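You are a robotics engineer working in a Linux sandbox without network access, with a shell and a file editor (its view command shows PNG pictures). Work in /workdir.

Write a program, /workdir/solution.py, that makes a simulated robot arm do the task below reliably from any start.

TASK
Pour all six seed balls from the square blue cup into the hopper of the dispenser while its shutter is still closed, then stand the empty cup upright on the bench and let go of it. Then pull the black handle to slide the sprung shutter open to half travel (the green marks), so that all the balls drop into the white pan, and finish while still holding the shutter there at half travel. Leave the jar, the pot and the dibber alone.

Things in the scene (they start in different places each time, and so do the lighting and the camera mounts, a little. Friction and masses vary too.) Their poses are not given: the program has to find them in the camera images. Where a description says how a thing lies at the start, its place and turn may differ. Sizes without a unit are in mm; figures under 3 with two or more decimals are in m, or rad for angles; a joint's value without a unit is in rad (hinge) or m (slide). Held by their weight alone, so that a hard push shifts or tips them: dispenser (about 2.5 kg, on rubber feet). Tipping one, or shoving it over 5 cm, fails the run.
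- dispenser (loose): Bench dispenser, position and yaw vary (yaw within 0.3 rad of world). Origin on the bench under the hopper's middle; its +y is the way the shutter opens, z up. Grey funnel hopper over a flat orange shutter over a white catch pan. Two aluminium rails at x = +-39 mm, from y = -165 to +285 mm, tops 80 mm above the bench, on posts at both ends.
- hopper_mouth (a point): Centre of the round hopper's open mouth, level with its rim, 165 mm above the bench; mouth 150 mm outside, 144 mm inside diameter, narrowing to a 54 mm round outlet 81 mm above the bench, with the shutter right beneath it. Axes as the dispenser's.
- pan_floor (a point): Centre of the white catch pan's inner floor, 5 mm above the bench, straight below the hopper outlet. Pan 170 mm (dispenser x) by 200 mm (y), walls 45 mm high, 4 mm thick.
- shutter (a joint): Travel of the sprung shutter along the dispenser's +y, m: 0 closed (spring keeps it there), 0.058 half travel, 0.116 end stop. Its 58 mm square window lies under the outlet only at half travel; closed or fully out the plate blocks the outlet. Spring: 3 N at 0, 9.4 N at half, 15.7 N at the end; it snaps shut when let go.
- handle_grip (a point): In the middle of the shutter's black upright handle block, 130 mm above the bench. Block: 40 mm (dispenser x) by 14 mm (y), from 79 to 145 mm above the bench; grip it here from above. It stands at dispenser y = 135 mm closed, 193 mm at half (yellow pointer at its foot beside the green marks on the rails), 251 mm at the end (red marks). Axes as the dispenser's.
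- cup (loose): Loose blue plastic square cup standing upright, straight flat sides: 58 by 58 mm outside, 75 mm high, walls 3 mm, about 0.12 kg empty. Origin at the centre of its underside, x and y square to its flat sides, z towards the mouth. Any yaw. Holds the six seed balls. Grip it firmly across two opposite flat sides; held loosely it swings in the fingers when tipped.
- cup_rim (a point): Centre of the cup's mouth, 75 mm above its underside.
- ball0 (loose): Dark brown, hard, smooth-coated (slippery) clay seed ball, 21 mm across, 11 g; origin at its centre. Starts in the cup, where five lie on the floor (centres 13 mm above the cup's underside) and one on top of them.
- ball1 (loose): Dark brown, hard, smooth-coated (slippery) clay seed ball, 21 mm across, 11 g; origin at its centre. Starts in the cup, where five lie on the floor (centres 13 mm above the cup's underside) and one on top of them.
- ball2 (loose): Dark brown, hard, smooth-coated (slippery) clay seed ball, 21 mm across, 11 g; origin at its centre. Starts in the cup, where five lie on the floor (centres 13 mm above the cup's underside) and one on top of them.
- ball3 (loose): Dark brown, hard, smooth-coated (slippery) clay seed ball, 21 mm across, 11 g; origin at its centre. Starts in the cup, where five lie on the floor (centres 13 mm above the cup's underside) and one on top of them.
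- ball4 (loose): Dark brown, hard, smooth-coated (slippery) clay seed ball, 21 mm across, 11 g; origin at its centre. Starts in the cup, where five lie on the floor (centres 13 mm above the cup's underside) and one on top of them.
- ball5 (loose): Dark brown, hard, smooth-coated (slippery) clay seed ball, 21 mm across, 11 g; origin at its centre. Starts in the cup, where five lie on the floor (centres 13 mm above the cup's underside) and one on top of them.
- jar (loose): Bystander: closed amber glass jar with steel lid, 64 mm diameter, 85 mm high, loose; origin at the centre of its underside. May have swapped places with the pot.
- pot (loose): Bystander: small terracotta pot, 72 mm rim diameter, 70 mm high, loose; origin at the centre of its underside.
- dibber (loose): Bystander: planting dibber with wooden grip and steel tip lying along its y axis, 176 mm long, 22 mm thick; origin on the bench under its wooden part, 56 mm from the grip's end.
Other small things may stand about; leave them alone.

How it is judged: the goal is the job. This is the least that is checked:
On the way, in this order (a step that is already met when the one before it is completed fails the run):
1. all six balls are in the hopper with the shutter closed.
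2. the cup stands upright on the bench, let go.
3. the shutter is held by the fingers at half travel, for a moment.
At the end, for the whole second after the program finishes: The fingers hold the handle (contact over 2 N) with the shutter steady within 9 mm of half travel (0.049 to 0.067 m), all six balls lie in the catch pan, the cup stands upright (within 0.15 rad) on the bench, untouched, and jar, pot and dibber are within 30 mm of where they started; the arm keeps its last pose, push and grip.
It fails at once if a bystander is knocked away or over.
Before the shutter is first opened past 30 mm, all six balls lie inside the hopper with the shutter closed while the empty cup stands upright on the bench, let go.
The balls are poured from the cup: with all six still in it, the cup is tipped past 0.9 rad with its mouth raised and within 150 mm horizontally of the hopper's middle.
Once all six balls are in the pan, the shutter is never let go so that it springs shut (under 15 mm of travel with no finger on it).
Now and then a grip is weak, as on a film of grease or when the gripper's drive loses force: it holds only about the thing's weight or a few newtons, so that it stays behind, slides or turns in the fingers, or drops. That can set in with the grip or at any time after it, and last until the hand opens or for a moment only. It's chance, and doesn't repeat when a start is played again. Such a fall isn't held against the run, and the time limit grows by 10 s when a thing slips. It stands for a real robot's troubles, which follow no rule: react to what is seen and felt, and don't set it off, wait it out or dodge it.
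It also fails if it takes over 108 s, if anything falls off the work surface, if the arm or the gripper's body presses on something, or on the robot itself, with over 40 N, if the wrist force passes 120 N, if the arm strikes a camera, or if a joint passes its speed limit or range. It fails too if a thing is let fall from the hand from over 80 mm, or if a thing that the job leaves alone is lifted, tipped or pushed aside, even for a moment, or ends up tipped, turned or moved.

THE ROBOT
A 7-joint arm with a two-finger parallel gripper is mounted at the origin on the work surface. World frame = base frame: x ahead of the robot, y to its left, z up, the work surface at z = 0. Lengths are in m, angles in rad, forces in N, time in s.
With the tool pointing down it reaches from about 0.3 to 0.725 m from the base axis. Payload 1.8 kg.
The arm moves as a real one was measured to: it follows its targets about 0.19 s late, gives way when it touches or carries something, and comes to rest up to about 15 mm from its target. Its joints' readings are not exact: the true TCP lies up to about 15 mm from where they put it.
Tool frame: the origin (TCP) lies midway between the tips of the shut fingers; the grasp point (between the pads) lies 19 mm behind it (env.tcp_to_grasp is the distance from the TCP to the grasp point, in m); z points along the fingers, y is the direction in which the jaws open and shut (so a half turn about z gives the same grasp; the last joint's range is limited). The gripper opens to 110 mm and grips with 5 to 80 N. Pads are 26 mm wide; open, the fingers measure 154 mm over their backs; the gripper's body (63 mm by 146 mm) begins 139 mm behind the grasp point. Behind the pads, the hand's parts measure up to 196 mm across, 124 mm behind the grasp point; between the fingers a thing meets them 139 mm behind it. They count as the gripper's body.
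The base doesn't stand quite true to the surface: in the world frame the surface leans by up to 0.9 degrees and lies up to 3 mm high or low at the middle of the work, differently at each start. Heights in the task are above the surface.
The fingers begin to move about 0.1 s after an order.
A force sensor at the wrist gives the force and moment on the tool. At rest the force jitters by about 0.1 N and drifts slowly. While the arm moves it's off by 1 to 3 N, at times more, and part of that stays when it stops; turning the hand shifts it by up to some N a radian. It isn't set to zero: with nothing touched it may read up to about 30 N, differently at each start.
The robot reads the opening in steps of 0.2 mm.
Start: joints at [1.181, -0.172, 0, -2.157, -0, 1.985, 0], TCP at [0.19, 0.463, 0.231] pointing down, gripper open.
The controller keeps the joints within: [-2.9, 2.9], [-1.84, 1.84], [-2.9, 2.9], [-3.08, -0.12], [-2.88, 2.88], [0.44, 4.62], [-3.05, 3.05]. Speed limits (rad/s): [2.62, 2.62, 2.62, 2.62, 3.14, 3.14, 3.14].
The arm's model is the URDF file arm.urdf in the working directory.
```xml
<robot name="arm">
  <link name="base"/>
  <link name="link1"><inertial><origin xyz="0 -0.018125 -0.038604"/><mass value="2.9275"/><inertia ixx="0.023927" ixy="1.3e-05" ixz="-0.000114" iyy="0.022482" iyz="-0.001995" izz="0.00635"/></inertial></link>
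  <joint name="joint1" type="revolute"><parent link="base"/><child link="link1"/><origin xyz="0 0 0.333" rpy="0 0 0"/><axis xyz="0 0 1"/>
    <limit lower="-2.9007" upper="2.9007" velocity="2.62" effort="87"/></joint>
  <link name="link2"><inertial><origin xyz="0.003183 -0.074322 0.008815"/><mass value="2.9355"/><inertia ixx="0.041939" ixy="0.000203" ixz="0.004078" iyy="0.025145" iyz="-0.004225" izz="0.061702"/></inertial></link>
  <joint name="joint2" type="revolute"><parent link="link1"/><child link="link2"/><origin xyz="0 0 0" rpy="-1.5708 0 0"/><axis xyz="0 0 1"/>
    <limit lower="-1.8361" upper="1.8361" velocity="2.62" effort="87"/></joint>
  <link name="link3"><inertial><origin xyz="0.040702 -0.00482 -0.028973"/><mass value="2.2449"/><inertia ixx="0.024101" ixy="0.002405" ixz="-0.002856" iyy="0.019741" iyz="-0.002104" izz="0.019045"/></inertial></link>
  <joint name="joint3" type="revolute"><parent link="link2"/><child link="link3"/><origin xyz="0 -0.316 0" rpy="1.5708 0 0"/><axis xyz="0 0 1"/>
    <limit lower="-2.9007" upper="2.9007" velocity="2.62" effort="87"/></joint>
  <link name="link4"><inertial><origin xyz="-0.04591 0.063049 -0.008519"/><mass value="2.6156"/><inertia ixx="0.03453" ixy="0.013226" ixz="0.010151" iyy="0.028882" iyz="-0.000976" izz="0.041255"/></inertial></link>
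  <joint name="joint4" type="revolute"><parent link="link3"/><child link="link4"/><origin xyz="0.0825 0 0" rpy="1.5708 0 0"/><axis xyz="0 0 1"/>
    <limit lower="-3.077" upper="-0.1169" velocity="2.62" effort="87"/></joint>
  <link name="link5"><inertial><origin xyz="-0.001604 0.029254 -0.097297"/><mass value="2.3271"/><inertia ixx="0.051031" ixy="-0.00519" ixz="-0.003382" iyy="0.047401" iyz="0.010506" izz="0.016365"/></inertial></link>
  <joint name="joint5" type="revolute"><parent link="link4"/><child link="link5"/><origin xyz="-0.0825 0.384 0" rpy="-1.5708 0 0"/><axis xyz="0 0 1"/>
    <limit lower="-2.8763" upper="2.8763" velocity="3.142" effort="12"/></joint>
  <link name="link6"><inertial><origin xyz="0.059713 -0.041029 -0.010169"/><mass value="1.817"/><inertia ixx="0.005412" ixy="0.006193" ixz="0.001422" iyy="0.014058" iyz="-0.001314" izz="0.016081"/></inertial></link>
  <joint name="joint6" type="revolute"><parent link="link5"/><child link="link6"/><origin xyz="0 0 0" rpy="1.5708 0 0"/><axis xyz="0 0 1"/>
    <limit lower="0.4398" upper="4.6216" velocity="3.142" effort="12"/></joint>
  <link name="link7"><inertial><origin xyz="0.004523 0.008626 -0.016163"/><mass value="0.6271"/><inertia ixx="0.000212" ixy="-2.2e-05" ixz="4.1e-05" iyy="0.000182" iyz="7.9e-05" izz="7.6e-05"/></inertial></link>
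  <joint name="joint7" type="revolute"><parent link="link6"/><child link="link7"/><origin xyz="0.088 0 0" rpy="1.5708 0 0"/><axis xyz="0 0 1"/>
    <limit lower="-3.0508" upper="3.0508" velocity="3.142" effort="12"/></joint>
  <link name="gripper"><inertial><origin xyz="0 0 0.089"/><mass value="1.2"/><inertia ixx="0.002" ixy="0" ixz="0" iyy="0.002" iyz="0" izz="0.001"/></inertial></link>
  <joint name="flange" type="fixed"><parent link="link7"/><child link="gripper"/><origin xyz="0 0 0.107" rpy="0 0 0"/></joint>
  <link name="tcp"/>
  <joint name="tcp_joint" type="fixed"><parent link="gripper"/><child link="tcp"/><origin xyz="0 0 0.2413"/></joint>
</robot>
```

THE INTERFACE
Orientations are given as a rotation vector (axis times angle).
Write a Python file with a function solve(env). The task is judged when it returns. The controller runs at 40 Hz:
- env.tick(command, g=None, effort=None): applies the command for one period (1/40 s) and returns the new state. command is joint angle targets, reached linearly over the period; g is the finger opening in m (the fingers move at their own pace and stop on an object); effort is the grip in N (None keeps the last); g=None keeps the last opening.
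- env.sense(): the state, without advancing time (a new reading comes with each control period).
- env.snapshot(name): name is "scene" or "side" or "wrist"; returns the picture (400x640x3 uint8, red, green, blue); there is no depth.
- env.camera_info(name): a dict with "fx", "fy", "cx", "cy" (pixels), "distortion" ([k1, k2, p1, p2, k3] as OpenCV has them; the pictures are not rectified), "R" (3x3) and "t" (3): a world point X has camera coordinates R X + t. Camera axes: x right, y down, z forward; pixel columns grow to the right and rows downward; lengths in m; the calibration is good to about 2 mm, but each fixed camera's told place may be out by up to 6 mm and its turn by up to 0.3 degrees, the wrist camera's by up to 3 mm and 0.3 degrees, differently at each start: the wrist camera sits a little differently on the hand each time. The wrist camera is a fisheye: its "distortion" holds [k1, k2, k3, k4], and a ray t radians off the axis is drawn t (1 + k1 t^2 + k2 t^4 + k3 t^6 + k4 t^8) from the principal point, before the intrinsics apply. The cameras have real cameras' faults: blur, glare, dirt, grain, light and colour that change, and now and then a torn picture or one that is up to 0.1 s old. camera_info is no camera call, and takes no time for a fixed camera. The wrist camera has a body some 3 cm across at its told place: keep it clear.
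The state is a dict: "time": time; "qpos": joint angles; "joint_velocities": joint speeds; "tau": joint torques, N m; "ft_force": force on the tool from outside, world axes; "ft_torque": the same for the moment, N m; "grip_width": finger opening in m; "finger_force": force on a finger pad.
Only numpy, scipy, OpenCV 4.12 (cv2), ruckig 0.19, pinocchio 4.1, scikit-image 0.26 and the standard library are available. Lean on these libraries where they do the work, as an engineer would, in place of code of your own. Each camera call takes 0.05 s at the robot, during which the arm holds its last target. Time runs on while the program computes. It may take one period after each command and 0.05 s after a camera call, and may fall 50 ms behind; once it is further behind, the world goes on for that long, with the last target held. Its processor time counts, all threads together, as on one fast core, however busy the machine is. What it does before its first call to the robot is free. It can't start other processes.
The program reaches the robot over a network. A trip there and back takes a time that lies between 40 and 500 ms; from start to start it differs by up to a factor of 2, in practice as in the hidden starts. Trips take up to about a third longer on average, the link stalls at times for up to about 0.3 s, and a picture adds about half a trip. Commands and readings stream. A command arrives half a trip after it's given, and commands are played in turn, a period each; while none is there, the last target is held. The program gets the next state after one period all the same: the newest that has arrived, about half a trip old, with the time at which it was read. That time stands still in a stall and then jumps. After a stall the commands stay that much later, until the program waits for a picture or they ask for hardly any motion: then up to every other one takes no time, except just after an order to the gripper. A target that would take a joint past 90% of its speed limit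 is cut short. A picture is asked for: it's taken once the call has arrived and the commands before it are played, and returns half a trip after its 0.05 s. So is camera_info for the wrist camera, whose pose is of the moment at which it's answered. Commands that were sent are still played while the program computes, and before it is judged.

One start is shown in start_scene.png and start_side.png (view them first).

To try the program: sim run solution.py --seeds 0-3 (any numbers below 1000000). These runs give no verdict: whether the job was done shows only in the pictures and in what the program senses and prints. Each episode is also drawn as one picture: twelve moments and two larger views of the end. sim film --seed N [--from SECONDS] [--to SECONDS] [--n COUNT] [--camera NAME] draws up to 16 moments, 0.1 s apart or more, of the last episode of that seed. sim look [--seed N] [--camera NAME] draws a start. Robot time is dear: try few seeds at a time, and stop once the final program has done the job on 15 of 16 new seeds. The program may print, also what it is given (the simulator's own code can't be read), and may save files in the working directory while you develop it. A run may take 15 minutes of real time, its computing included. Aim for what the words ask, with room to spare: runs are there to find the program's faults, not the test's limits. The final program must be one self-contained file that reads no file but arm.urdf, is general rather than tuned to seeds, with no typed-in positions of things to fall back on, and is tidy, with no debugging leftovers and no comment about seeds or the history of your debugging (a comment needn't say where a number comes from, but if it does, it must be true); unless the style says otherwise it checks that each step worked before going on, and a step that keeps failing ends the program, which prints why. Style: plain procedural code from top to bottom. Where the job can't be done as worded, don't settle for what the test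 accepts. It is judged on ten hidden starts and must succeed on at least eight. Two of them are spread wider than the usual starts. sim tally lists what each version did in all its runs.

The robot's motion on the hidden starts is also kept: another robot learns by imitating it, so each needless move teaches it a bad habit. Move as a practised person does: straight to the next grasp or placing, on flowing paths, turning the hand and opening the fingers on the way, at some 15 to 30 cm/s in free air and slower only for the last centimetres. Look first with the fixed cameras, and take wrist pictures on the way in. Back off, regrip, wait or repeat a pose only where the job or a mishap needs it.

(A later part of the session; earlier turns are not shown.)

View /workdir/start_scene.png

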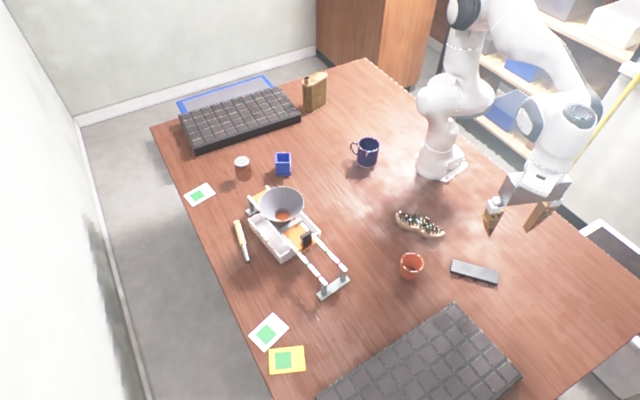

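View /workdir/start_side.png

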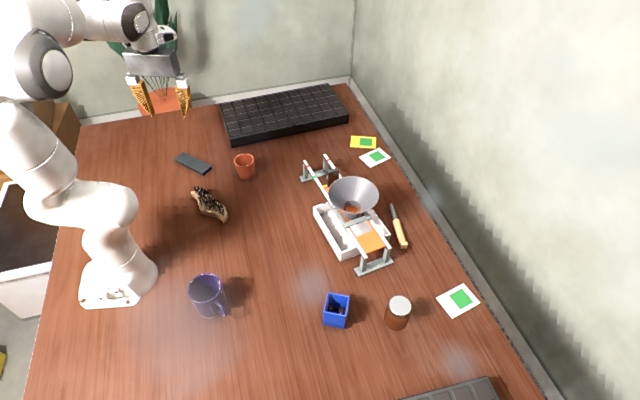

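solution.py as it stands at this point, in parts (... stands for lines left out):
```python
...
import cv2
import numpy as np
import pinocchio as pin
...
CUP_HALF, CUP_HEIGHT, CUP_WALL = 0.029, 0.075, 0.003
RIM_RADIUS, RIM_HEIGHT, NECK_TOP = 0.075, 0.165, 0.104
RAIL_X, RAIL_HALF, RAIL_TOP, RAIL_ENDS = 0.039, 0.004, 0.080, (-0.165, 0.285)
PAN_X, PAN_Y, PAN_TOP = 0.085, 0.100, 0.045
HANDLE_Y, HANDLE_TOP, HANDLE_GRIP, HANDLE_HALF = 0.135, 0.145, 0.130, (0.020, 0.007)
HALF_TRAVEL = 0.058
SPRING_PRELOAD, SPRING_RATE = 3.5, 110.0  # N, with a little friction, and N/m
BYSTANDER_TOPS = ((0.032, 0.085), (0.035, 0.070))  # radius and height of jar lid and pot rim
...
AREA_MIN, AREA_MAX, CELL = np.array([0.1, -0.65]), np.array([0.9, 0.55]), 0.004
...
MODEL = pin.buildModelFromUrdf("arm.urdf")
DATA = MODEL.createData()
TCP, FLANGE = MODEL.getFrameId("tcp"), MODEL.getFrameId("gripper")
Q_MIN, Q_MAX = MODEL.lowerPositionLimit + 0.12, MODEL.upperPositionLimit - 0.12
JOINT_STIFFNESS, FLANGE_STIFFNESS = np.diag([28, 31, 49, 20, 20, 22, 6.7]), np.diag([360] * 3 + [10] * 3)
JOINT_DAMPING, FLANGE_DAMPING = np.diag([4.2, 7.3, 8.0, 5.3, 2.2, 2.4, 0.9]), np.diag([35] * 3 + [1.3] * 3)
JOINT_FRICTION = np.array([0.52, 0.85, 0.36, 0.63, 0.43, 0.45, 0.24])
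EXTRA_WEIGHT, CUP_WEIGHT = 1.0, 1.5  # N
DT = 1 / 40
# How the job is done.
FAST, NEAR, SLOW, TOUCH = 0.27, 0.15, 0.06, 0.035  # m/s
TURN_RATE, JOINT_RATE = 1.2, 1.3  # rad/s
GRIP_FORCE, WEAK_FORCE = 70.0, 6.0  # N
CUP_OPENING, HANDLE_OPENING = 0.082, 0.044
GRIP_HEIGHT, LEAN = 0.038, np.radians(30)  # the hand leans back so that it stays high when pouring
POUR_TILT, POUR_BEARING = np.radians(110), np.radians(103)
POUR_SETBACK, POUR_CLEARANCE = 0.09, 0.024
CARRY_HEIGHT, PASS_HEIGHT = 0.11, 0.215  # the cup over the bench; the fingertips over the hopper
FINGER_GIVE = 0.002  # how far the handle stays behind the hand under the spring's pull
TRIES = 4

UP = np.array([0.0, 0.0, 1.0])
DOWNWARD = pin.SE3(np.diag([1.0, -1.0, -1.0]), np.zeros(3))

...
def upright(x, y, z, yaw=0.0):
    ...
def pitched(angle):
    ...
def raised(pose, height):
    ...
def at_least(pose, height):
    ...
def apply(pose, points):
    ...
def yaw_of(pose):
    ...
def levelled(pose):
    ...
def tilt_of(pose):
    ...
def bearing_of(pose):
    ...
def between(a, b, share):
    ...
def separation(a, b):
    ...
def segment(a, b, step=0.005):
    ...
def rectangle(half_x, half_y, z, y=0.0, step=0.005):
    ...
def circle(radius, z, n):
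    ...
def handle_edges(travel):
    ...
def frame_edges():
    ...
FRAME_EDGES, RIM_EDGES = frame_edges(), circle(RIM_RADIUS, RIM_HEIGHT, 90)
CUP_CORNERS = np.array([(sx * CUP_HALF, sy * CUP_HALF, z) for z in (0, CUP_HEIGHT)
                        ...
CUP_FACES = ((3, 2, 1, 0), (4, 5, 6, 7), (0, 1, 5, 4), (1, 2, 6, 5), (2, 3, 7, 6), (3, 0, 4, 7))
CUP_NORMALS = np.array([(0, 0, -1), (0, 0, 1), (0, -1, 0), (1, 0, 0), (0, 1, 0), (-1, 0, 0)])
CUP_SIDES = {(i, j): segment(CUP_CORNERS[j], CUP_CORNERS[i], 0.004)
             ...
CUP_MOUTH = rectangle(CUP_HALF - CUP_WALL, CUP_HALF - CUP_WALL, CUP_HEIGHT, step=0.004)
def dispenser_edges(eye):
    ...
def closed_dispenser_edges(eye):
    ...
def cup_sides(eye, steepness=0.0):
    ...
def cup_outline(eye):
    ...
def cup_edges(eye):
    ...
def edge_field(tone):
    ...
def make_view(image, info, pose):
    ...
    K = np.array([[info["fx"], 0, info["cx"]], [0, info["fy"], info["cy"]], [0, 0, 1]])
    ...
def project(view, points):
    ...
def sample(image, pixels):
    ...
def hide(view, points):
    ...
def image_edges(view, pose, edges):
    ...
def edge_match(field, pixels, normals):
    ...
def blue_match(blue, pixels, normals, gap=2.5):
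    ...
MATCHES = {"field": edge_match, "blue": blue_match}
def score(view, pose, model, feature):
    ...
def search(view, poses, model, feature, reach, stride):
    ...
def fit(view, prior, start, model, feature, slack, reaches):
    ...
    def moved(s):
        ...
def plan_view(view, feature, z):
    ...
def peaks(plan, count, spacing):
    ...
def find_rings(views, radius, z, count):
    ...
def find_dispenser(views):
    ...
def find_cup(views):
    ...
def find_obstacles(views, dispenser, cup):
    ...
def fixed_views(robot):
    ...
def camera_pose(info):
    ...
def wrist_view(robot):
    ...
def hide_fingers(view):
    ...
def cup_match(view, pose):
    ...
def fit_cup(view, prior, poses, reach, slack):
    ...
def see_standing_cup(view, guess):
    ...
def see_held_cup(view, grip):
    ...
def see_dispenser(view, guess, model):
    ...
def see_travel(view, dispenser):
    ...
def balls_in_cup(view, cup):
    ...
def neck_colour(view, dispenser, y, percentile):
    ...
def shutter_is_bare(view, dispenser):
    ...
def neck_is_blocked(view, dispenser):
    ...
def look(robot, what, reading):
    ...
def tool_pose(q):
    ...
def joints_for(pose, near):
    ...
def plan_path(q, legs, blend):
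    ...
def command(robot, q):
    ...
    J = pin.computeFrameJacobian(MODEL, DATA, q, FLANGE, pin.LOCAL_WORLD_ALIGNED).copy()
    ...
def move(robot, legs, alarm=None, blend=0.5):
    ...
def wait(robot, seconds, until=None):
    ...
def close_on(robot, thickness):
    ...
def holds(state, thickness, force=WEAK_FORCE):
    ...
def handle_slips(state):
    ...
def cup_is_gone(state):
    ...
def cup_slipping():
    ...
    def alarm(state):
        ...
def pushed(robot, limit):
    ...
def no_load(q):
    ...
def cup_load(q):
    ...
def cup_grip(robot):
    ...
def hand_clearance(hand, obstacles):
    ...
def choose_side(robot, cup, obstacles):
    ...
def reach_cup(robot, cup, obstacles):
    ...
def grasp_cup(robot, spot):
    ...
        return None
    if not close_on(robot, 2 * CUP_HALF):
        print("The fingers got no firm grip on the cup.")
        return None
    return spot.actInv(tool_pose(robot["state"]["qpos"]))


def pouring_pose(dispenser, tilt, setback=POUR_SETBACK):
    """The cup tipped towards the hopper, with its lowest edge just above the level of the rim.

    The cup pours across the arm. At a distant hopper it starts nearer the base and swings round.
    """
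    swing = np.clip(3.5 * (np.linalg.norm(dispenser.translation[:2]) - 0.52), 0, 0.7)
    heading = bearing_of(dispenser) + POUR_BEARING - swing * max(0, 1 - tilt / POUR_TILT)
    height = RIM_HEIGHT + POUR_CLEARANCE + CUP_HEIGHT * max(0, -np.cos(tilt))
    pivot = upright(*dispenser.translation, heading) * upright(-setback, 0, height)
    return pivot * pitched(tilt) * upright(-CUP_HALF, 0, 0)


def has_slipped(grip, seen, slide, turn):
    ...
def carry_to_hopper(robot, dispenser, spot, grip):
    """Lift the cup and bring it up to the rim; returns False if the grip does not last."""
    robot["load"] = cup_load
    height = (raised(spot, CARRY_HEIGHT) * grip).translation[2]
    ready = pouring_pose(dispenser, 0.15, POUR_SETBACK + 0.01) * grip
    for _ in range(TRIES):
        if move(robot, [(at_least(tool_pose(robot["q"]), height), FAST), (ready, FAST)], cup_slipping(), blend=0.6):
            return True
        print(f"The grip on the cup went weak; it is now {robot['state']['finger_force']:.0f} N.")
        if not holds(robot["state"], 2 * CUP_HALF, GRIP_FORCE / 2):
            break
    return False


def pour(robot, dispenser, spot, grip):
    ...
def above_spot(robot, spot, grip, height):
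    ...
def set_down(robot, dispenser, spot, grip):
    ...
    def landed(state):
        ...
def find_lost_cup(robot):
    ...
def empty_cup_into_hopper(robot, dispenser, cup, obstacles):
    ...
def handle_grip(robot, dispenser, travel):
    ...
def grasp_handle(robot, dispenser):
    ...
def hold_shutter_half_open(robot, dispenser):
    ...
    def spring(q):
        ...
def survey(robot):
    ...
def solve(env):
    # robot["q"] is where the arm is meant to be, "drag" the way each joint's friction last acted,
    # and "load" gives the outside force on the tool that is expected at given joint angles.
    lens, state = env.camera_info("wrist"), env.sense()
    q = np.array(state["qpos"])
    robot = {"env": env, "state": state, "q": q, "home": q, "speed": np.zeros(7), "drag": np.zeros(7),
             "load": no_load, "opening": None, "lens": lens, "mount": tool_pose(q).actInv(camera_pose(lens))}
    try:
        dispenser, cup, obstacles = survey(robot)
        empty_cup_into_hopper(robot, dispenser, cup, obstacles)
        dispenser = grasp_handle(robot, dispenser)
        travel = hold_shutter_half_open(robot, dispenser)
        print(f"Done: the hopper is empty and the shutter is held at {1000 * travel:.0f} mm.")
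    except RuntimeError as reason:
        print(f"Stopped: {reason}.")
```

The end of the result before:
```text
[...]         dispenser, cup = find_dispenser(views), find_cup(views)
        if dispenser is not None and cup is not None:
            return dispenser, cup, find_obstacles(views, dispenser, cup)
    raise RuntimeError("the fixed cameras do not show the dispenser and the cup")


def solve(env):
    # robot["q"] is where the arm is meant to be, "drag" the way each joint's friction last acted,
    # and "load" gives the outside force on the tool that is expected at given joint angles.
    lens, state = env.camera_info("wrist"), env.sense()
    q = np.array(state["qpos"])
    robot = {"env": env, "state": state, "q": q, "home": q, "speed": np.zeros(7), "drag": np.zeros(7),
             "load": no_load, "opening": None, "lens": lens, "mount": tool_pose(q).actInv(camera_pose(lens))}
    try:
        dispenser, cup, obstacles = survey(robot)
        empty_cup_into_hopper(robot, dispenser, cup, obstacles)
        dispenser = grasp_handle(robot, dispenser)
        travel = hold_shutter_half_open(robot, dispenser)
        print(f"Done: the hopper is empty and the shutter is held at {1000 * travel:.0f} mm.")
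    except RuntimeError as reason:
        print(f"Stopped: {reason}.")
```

```bash
cd /workdir && ls dev && cat dev/*.sh 2>/dev/null | head -40; tail -60 dev/x.py; cp solution.py dev/solution_v19.py
python3 - <<'E'
s=open('solution.py').read()
old=s[s.index("        dispenser = grasp_handle(robot, dispenser)\n"):s.index("    except RuntimeError as reason:")]
s=s.replace(old,"        print('poured only', robot['state']['time'])\n")
open('dev/pour_only.py','w').write(s)
E
sim run dev/pour_only.py --seeds 2000; sim tally | tail -2
```

```text
end.py
ev.py
fault.py
grab.py
id.py
id2.py
id3.py
id4.py
insp.py
kin.py
kin2.py
m1.py
mont.py
per.py
pics.py
plan_test.py
plot.py
rec.py
ren.py
run.sh
runf.sh
simarm.py
t1.py
t10.py
t11.py
t12.py
t2.py
t3.py
t4.py
t5.py
t6.py
t7.py
t8.py
t9.py
tr.py
with_dbg.py
wp.py
x.py
x1.py
xf_drop.py
xf_handle.py
xf_partial.py
xf_slide.py
xf_stay.py
xf_tip.py
xf_turn.py
xi.py
z.py
#!/bin/bash
cd /workdir; cat solution.py dev/rec.py > dev/x.py; sim run dev/x.py --seeds $2 | python dev/ren.py $1 | grep -v FILE | tee data/$1_$2.txt
#!/bin/bash
cd /workdir; (cat solution.py dev/rec.py; echo "FAULT='$1'"; cat dev/fault.py) > dev/xf_$1.py; sim run dev/xf_$1.py --seeds $2 | python dev/ren.py f$1 | grep -v -E "FILE|DBG (cup [0-9t]|dispenser|side|disp)" | sed -E 's/([0-9]\.[0-9]{4})[0-9]+/\1/g'
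            aim -= travel - HALF_TRAVEL
        elif neck_is_blocked(view, seen):
            print("Balls are stuck in the hopper; working the shutter to and fro.")
            shake = [0.02, -0.02]
        else:
            return travel
    raise RuntimeError("the shutter does not settle at half travel with the hopper empty")


# ---------------------------------------------------------------- the job

def survey(robot):
    for _ in range(3):
        views = fixed_views(robot)
        dispenser, cup = find_dispenser(views), find_cup(views)
        if dispenser is not None and cup is not None:
            return dispenser, cup, find_obstacles(views, dispenser, cup)
    raise RuntimeError("the fixed cameras do not show the dispenser and the cup")


def solve(env):
    # robot["q"] is where the arm is meant to be, "drag" the way each joint's friction last acted,
    # and "load" gives the outside force on the tool that is expected at given joint angles.
    lens, state = env.camera_info("wrist"), env.sense()
    q = np.array(state["qpos"])
    robot = {"env": env, "state": state, "q": q, "home": q, "speed": np.zeros(7), "drag": np.zeros(7),
             "load": no_load, "opening": None, "lens": lens, "mount": tool_pose(q).actInv(camera_pose(lens))}
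    try:
        dispenser, cup, obstacles = survey(robot)
        empty_cup_into_hopper(robot, dispenser, cup, obstacles)
        dispenser = grasp_handle(robot, dispenser)
        travel = hold_shutter_half_open(robot, dispenser)
        print(f"Done: the hopper is empty and the shutter is held at {1000 * travel:.0f} mm.")
    except RuntimeError as reason:
        print(f"Stopped: {reason}.")

# ---- development recorder ----
import pickle as _pk, time as _tm, traceback as _tb
_solve = solve
np.set_printoptions(precision=4,suppress=True,linewidth=200)
NOTES=[]
_cmd=command
def command(robot,q):
    _cmd(robot,q); NOTES.append(q)
class _Rec:
    def __init__(s, env): s.e=env; s.log=[]; s.pics=[]; s.tcp_to_grasp=env.tcp_to_grasp; s.info={}
    def tick(s,c,g=None,effort=None):
        st=s.e.tick(c,g=g,effort=effort); s.log.append((np.array(c),g,effort,st)); return st
    def sense(s): return s.e.sense()
    def snapshot(s,n):
        im=s.e.snapshot(n); s.pics.append((n,im,s.e.sense(),len(s.log))); return im
    def camera_info(s,n):
        i=s.e.camera_info(n); s.info.setdefault(n,i); return i
def solve(env):
    r=_Rec(env); first=env.sense()
    try: _solve(r)
    except Exception: print(_tb.format_exc())
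    r.snapshot('scene'); r.snapshot('side')
    f='data/tmp_%d.pkl'%_tm.time_ns()
    _pk.dump(dict(log=r.log,pics=r.pics,info=r.info,first=first,notes=globals().get('NOTES')),open(f,'wb')); print('FILE',f)
seed 2000: ran (19.99 s, 0.33 s of it while the program computed)
  peaks (forces smoothed over 0.04 s; joint_speed as a share of its limit): {'wrist_N': 4.12, 'joint_speed': 0.38}
  printed:
    poured only 18.5417
seed 2000 drawn, picture: /workdir/pics/film_81_2000.png
1 run
version 19, solution.py as it stands: 16 runs, on seeds 2000-2015; peak wrist force 10 N, highest fall 86 mm, largest shift of a thing to be left alone 0 mm
version 20, dev/pour_only.py: 1 runs, on seeds 2000; peak wrist force 4 N, highest fall 54 mm, largest shift of a thing to be left alone 0 mm
```

```bash
cd /workdir && sim film --help; python3 - <<'E'
import pickle,numpy as np,pinocchio as pin,sys
sys.path.insert(0,'.')
import solution as S
np.set_printoptions(precision=3,suppress=True)
d=pickle.load(open('data/d_1005.pkl','rb'))
print(S.tool_pose(np.array(d['first']['qpos'])).actInv(S.camera_pose(d['info']['wrist'])))
E
```

View /workdir/pics/film_81_2000.png

```text
usage: sim film [-h] [--seed SEED] [--from START] [--to STOP] [--n N]
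                [--camera CAMERA]

options:
  -h, --help       show this help message and exit
  --seed SEED
  --from START
  --to STOP
  --n N
  --camera CAMERA
  R =
-0.000969571    -0.978266    -0.207354
           1 -0.000993355  1.05873e-05
-0.000216333    -0.207353     0.978266
  p = 0.0685323 0.0211839  -0.22186
```

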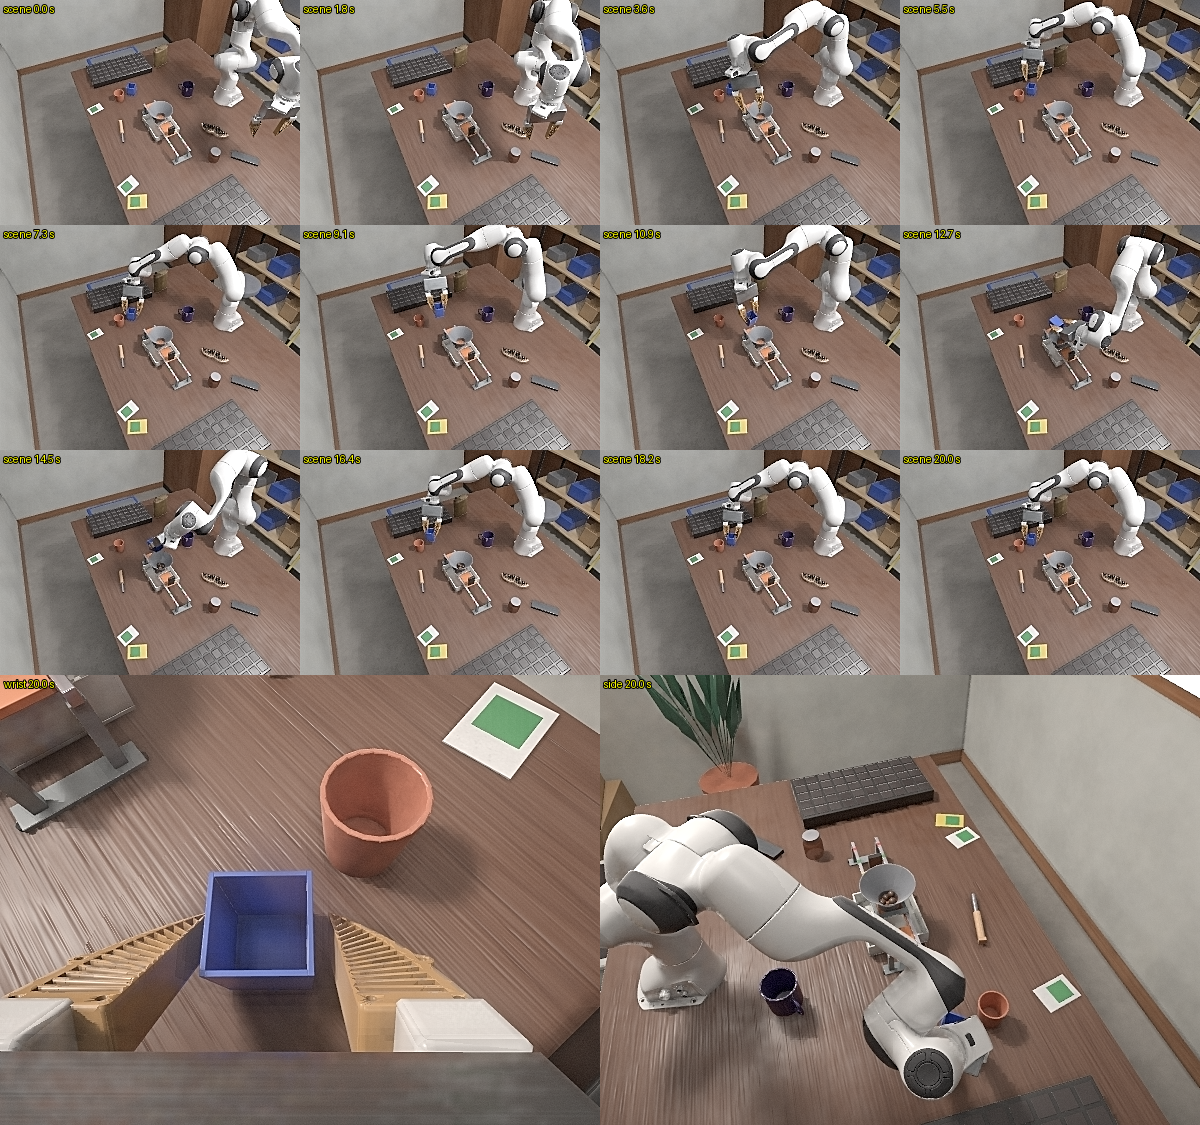

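```bash
cd /workdir && sim film --seed 2000 --from 12.4 --to 13.9 --n 16 --camera wrist; sim film --seed 2000 --from 12.4 --to 13.9 --n 16 --camera side
```

```text
picture: /workdir/pics/part_3_2000.png
picture: /workdir/pics/part_4_2000.png
```

View /workdir/pics/part_3_2000.png

View /workdir/pics/part_4_2000.png

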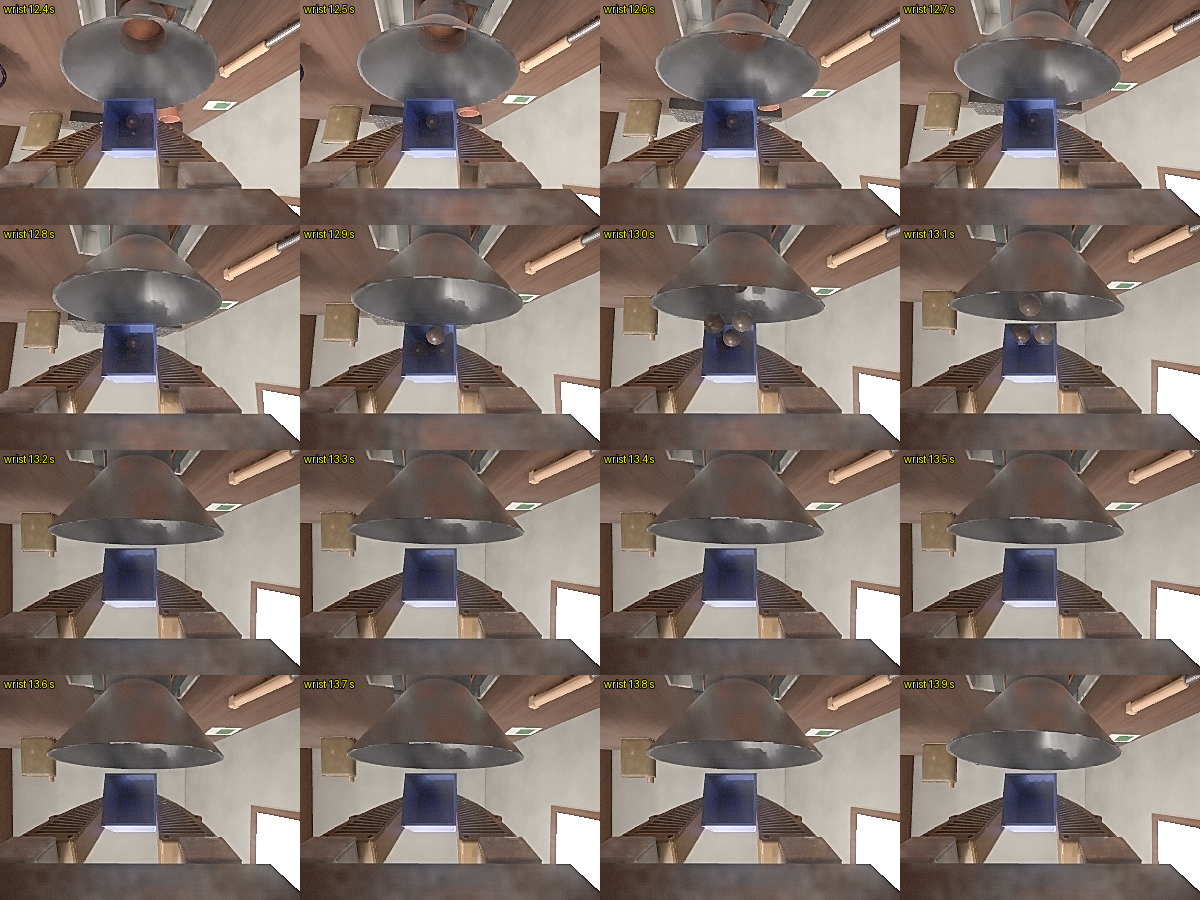

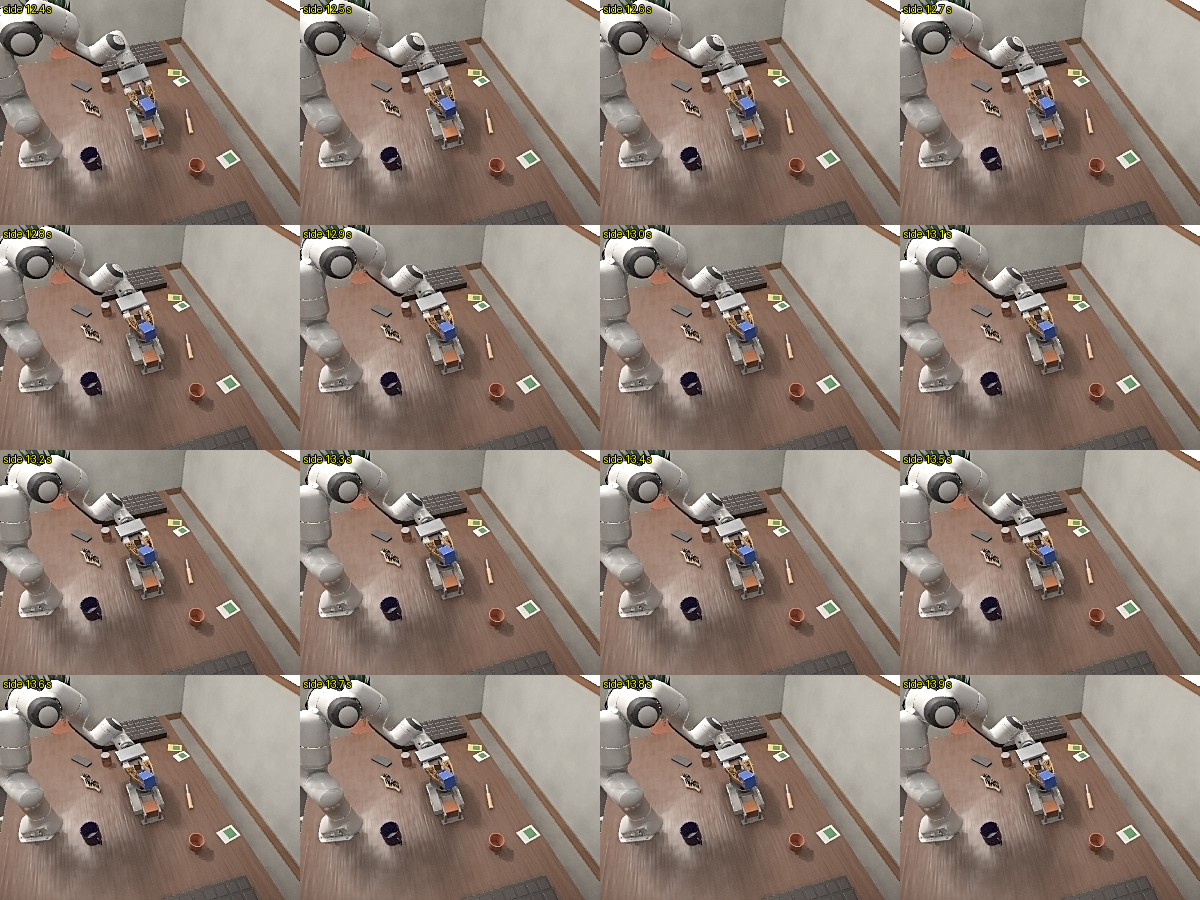

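```bash
cd /workdir && cat dev/plan_test.py; cat > dev/ball.py <<'E'
import numpy as np
def fall(setback,clear,rise,tilt,v,ex,ez,y):
    t=np.radians(tilt); d=np.array([np.sin(t),np.cos(t)]); n=np.array([-np.cos(t),np.sin(t)])
    p=np.array([-setback+ex,0.165+clear+rise*0.075*max(0,-np.cos(t))+ez])+0.075*d+0.0135*n
    T=np.arange(0,0.3,0.0005); x=p[0]+v*d[0]*T; z=p[1]+v*d[1]*T-4.905*T*T
    r=np.hypot(x,y); surf=np.where(r>0.0165,0.1217+(r-0.027)*1.356,0.0915)
    i=np.argmax(z<surf); return 1000*(p[1]-z[i]),1000*r[i]
for cfg in [(0.09,0.024,1),(0.075,0.02,0.4),(0.07,0.02,0.4),(0.07,0.02,0),(0.065,0.02,0.4),(0.065,0.02,0.2)]:
    out=[]
    for e in (0,0.008):
        R=np.array([fall(*cfg,tilt,v,ex,ez,y) for tilt,v in ((92,0.25),(97,0.3),(103,0.35),(106,0.45)) for ex in(-e,e) for ez in(-e,e) for y in (0,0.015)])
        out.append('fall %.0f-%.0f, lands r %.0f-%.0f'%(R[:,0].min(),R[:,0].max(),R[:,1].min(),R[:,1].max()))
    print(cfg,out)
E
python3 dev/ball.py
```

```text
import sys,io,contextlib; sys.path.insert(0,'.')
import solution as S, numpy as np, pinocchio as pin
from solution import *
np.set_printoptions(precision=3,suppress=True,linewidth=200)
rng=np.random.default_rng(int(sys.argv[1]))
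Q0=np.array([1.181,-0.172,0,-2.157,0,1.985,0])
mount=pin.SE3(np.eye(3),np.array([0.0685,0.021,-0.222]))
class Env:
    tcp_to_grasp=0.0189
    def __init__(s): s.C=[];s.N=[];s.G=[];s.st=None
    def tick(s,c,g=None,effort=None):
        q=R['q'];s.C.append(c);s.N.append(q);z=tool_pose(q).translation[2]
        w=max(g,0.056 if not s.handle else 0.012);s.G.append(w)
        return dict(time=len(s.C)/40,qpos=q,joint_velocities=0*q,grip_width=w,finger_force=70*(g==0),ft_force=np.array([0,0,3.0*(z<0.021)]))
S.balls_in_cup=lambda v,c:False;S.shutter_is_bare=lambda *a:False;S.neck_is_blocked=lambda *a:False;S.hide=lambda *a:None
S.wrist_view=lambda r:dict(hand=tool_pose(r['q']));S.see_standing_cup=lambda v,g:g;S.see_held_cup=lambda v,g:g;S.see_dispenser=lambda v,g,m:g;S.see_travel=lambda *a:0.058
def handpts(w): return np.array([(x*(0.013 if b<0.14 else 0.032),y*(w/2+0.3*min(b,0.143)),-b) for b in np.arange(0,0.23,0.02) for x in(-1,0,1) for y in(-1,-.5,0,.5,1)]+[(0.0685+x*.017,0.021+y*.017,-0.222+z*.017) for x in(-1,1) for y in(-1,1) for z in(-1,1)])
cuppts=np.vstack([e[:,:3] for e in CUP_SIDES.values()])[::3]
def gap(P,D):
    L=apply(D.inverse(),P);r=np.hypot(L[:,0],L[:,1])
    cone=np.maximum((r-(0.03+(L[:,2]-0.104)*0.74))*0.8,L[:,2]-0.165);cone=np.maximum(cone,np.minimum(r-0.075,1))if 0 else np.maximum(cone,r-0.075)
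    rail=np.max([np.abs(L[:,0])-0.045,L[:,1]-0.285,-0.165-L[:,1],L[:,2]-0.09],axis=0)
    pan=np.max([np.abs(L[:,0])-0.085,np.abs(L[:,1])-0.1,L[:,2]-0.045],axis=0)
    han=np.max([np.abs(L[:,0])-0.02,np.abs(L[:,1]-0.135)-0.007,L[:,2]-0.145],axis=0)
    return np.array([cone.min(),rail.min(),pan.min(),han.min()])
res=[]
while len(res)<int(sys.argv[2]):
    D=upright(rng.uniform(0.37,0.70),rng.uniform(-0.09,0.22),0,rng.uniform(-.42,.42));c=upright(rng.uniform(0.32,0.66),rng.uniform(-0.49,-0.15),0,rng.uniform(0,1.57))
    if gap(apply(c,cuppts),D).min()<0.06 or np.linalg.norm(c.translation)>0.76: continue
    o=[(*D.translation[:2],.075,.165)]+[(*D.act(np.array([s*.039,-.165,0]))[:2],.01,.08) for s in(-1,1)]
    j=np.array([rng.uniform(.63,.78),rng.uniform(-.39,-.23)])
    if np.linalg.norm(j-c.translation[:2])<0.11: continue
    o=np.array(o+[(*j,.036,.085)])
    e=Env();e.handle=False
    R=dict(env=e,state=dict(qpos=Q0,ft_force=np.zeros(3)),q=Q0,home=Q0,speed=np.zeros(7),drag=np.zeros(7),load=no_load,opening=None)
    msg=''
    with contextlib.redirect_stdout(io.StringIO()):
        try:
            empty_cup_into_hopper(R,D,c,o);n1=len(e.N);e.handle=True;grasp_handle(R,D);n2=len(e.N);hold_shutter_half_open(R,D)
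        except RuntimeError as x: msg=str(x)
    if msg: print('FAIL',D.translation,yaw_of(D),c.translation,yaw_of(c),len(e.N)/40,msg);res.append(None);continue
    C=np.array(e.C);N=np.array(e.N);G=cup_grip(R)
    gh=np.full(4,9.);gc=np.full(4,9.);gj=9
    for i in range(0,n2-45,3):
        T=tool_pose(N[i]);P=apply(T,handpts(e.G[i]));gh=np.minimum(gh,gap(P,D))
        if i<n1 and e.G[i]==0.056:
            Pc=apply(T*G.inverse(),cuppts);gc=np.minimum(gc,gap(Pc,D));P=np.vstack([P,Pc])
        gj=min(gj,np.maximum(np.linalg.norm(P[:,:2]-j,axis=1)-.036,P[:,2]-.085).min())
    r=np.r_[len(N)/40,(np.abs(np.diff(C,axis=0))*40/MODEL.velocityLimit).max(),min((N-MODEL.lowerPositionLimit).min(),(MODEL.upperPositionLimit-N).min()),np.abs(N[:,2]).max(),gh,gc,gj]
    if r[1]>0.85 or r[2]<0.13 or gh.min()<0.012 or gc.min()<0.012 or gj<0.012: print('WARN',D.translation,'%.2f'%yaw_of(D),c.translation,'%.2f'%yaw_of(c),r)
    res.append(r)
A=np.array([r for r in res if r is not None]);print(A.min(0));print(np.median(A,0));print(A.max(0))
(0.09, 0.024, 1) ['fall 69-92, lands r 19-35', 'fall 57-119, lands r 14-42']
(0.075, 0.02, 0.4) ['fall 46-71, lands r 30-40', 'fall 35-86, lands r 23-47']
(0.07, 0.02, 0.4) ['fall 42-66, lands r 34-43', 'fall 31-81, lands r 27-50']
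(0.07, 0.02, 0) ['fall 37-65, lands r 34-41', 'fall 26-80, lands r 26-48']
(0.065, 0.02, 0.4) ['fall 38-61, lands r 38-46', 'fall 27-75, lands r 31-53']
(0.065, 0.02, 0.2) ['fall 36-60, lands r 38-45', 'fall 25-75, lands r 30-52']
```

```bash
cd /workdir && mkdir -p /tmp/old && cp dev/solution_v19.py /tmp/old/solution.py && cp arm.urdf /tmp/old/ && (cd /tmp/old && OMP_NUM_THREADS=1 python3 /workdir/dev/plan_test.py 5 200 > /tmp/old/out.txt 2>&1 &) 
python3 - <<'E'
s=open('solution.py').read()
def rep(a,b):
    global s
    assert s.count(a)==1,a
    s=s.replace(a,b)
rep("POUR_SETBACK, POUR_CLEARANCE = 0.09, 0.024\n",
    "POUR_SETBACKS, POUR_CLEARANCE = (0.103, 0.065), 0.022  # from the hopper's middle (upright, level); over its rim\n")
rep('''def pouring_pose(dispenser, tilt, setback=POUR_SETBACK):
    """The cup tipped towards the hopper, with its lowest edge just above the level of the rim.

    The cup pours''','''def pouring_pose(dispenser, tilt):
    """The cup tipped about its lower edge, which stays just above the hopper's near rim.

    Its lip dips into the mouth, so that the balls have only a short drop to the far slope.
    The cup pours''')
rep('''    height = RIM_HEIGHT + POUR_CLEARANCE + CUP_HEIGHT * max(0, -np.cos(tilt))
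    pivot = upright(*dispenser.translation, heading) * upright(-setback, 0, height)
''','''    setback = np.interp(tilt, (0, np.pi / 2), POUR_SETBACKS)
    pivot = upright(*dispenser.translation, heading) * upright(-setback, 0, RIM_HEIGHT + POUR_CLEARANCE)
''')
rep("pouring_pose(dispenser, 0.15, POUR_SETBACK + 0.01) * grip","pouring_pose(dispenser, 0.15) * grip")
open('solution.py','w').write(s)
# the clearance test has to treat the hopper as hollow now
t=open('dev/plan_test.py').read()
t=t.replace("    rail=np.max(","    u=np.clip(((r-0.03)*0.045+(L[:,2]-0.104)*0.061)/(0.045**2+0.061**2),0,1);cone=np.hypot(r-0.03-0.045*u,L[:,2]-0.104-0.061*u)\n    rail=np.max(")
open('dev/plan_test2.py','w').write(t)
E
diff dev/solution_v19.py solution.py; OMP_NUM_THREADS=1 python3 dev/plan_test2.py 5 200; echo OLD; sleep 20; cat /tmp/old/out.txt
```

```text
43c43
< POUR_SETBACK, POUR_CLEARANCE = 0.09, 0.024
---
> POUR_SETBACKS, POUR_CLEARANCE = (0.103, 0.065), 0.022  # from the hopper's middle (upright, level); over its rim
727,728c727,728
< def pouring_pose(dispenser, tilt, setback=POUR_SETBACK):
<     """The cup tipped towards the hopper, with its lowest edge just above the level of the rim.
---
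> def pouring_pose(dispenser, tilt):
>     """The cup tipped about its lower edge, which stays just above the hopper's near rim.
729a730
>     Its lip dips into the mouth, so that the balls have only a short drop to the far slope.
734,735c735,736
<     height = RIM_HEIGHT + POUR_CLEARANCE + CUP_HEIGHT * max(0, -np.cos(tilt))
<     pivot = upright(*dispenser.translation, heading) * upright(-setback, 0, height)
---
>     setback = np.interp(tilt, (0, np.pi / 2), POUR_SETBACKS)
>     pivot = upright(*dispenser.translation, heading) * upright(-setback, 0, RIM_HEIGHT + POUR_CLEARANCE)
749c750
<     ready = pouring_pose(dispenser, 0.15, POUR_SETBACK + 0.01) * grip
---
>     ready = pouring_pose(dispenser, 0.15) * grip
WARN [0.7   0.206 0.   ] 0.15 [ 0.387 -0.267  0.   ] 0.30 [23.3    0.955  0.356  0.071  0.034  0.059  0.104  0.031  0.02   0.071  0.111  0.095  0.203]
WARN [0.699 0.062 0.   ] 0.25 [ 0.489 -0.331  0.   ] 0.12 [22.2    0.859  0.61   0.038  0.034  0.059  0.104  0.035  0.02   0.07   0.097  0.101  0.103]
WARN [0.678 0.185 0.   ] 0.12 [ 0.479 -0.24   0.   ] 1.37 [22.2    0.854  0.639  0.039  0.034  0.059  0.104  0.035  0.02   0.062  0.111  0.095  0.098]
WARN [ 0.45  -0.088  0.   ] -0.41 [ 0.651 -0.241  0.   ] 0.48 [20.775  0.47   0.663  0.061  0.032  0.059  0.069  0.034  0.016  0.064  0.086  0.093  0.001]
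[19.9    0.381  0.142  0.019  0.032  0.044  0.069  0.029  0.016  0.035  0.068  0.09   0.001]
[22.325  0.505  0.609  0.057  0.034  0.059  0.104  0.034  0.02   0.063  0.108  0.095  0.112]
[26.175  0.955  0.92   0.117  0.035  0.091  0.104  0.04   0.02   0.071  0.116  0.103  0.265]
OLD
WARN [0.7   0.206 0.   ] 0.15 [ 0.387 -0.267  0.   ] 0.30 [23.275  0.991  0.356  0.071  0.029  0.087  0.13   0.032  0.022  0.074  0.112  0.118  0.203]
WARN [ 0.45  -0.088  0.   ] -0.41 [ 0.651 -0.241  0.   ] 0.48 [20.75   0.472  0.655  0.06   0.029  0.068  0.069  0.032  0.018  0.065  0.087  0.116  0.001]
[19.9    0.379  0.142  0.019  0.028  0.044  0.069  0.031  0.018  0.033  0.069  0.103  0.001]
[22.3    0.491  0.608  0.058  0.031  0.083  0.13   0.032  0.021  0.065  0.11   0.118  0.112]
[26.125  0.991  0.92   0.117  0.031  0.087  0.132  0.04   0.022  0.084  0.129  0.128  0.266]
```

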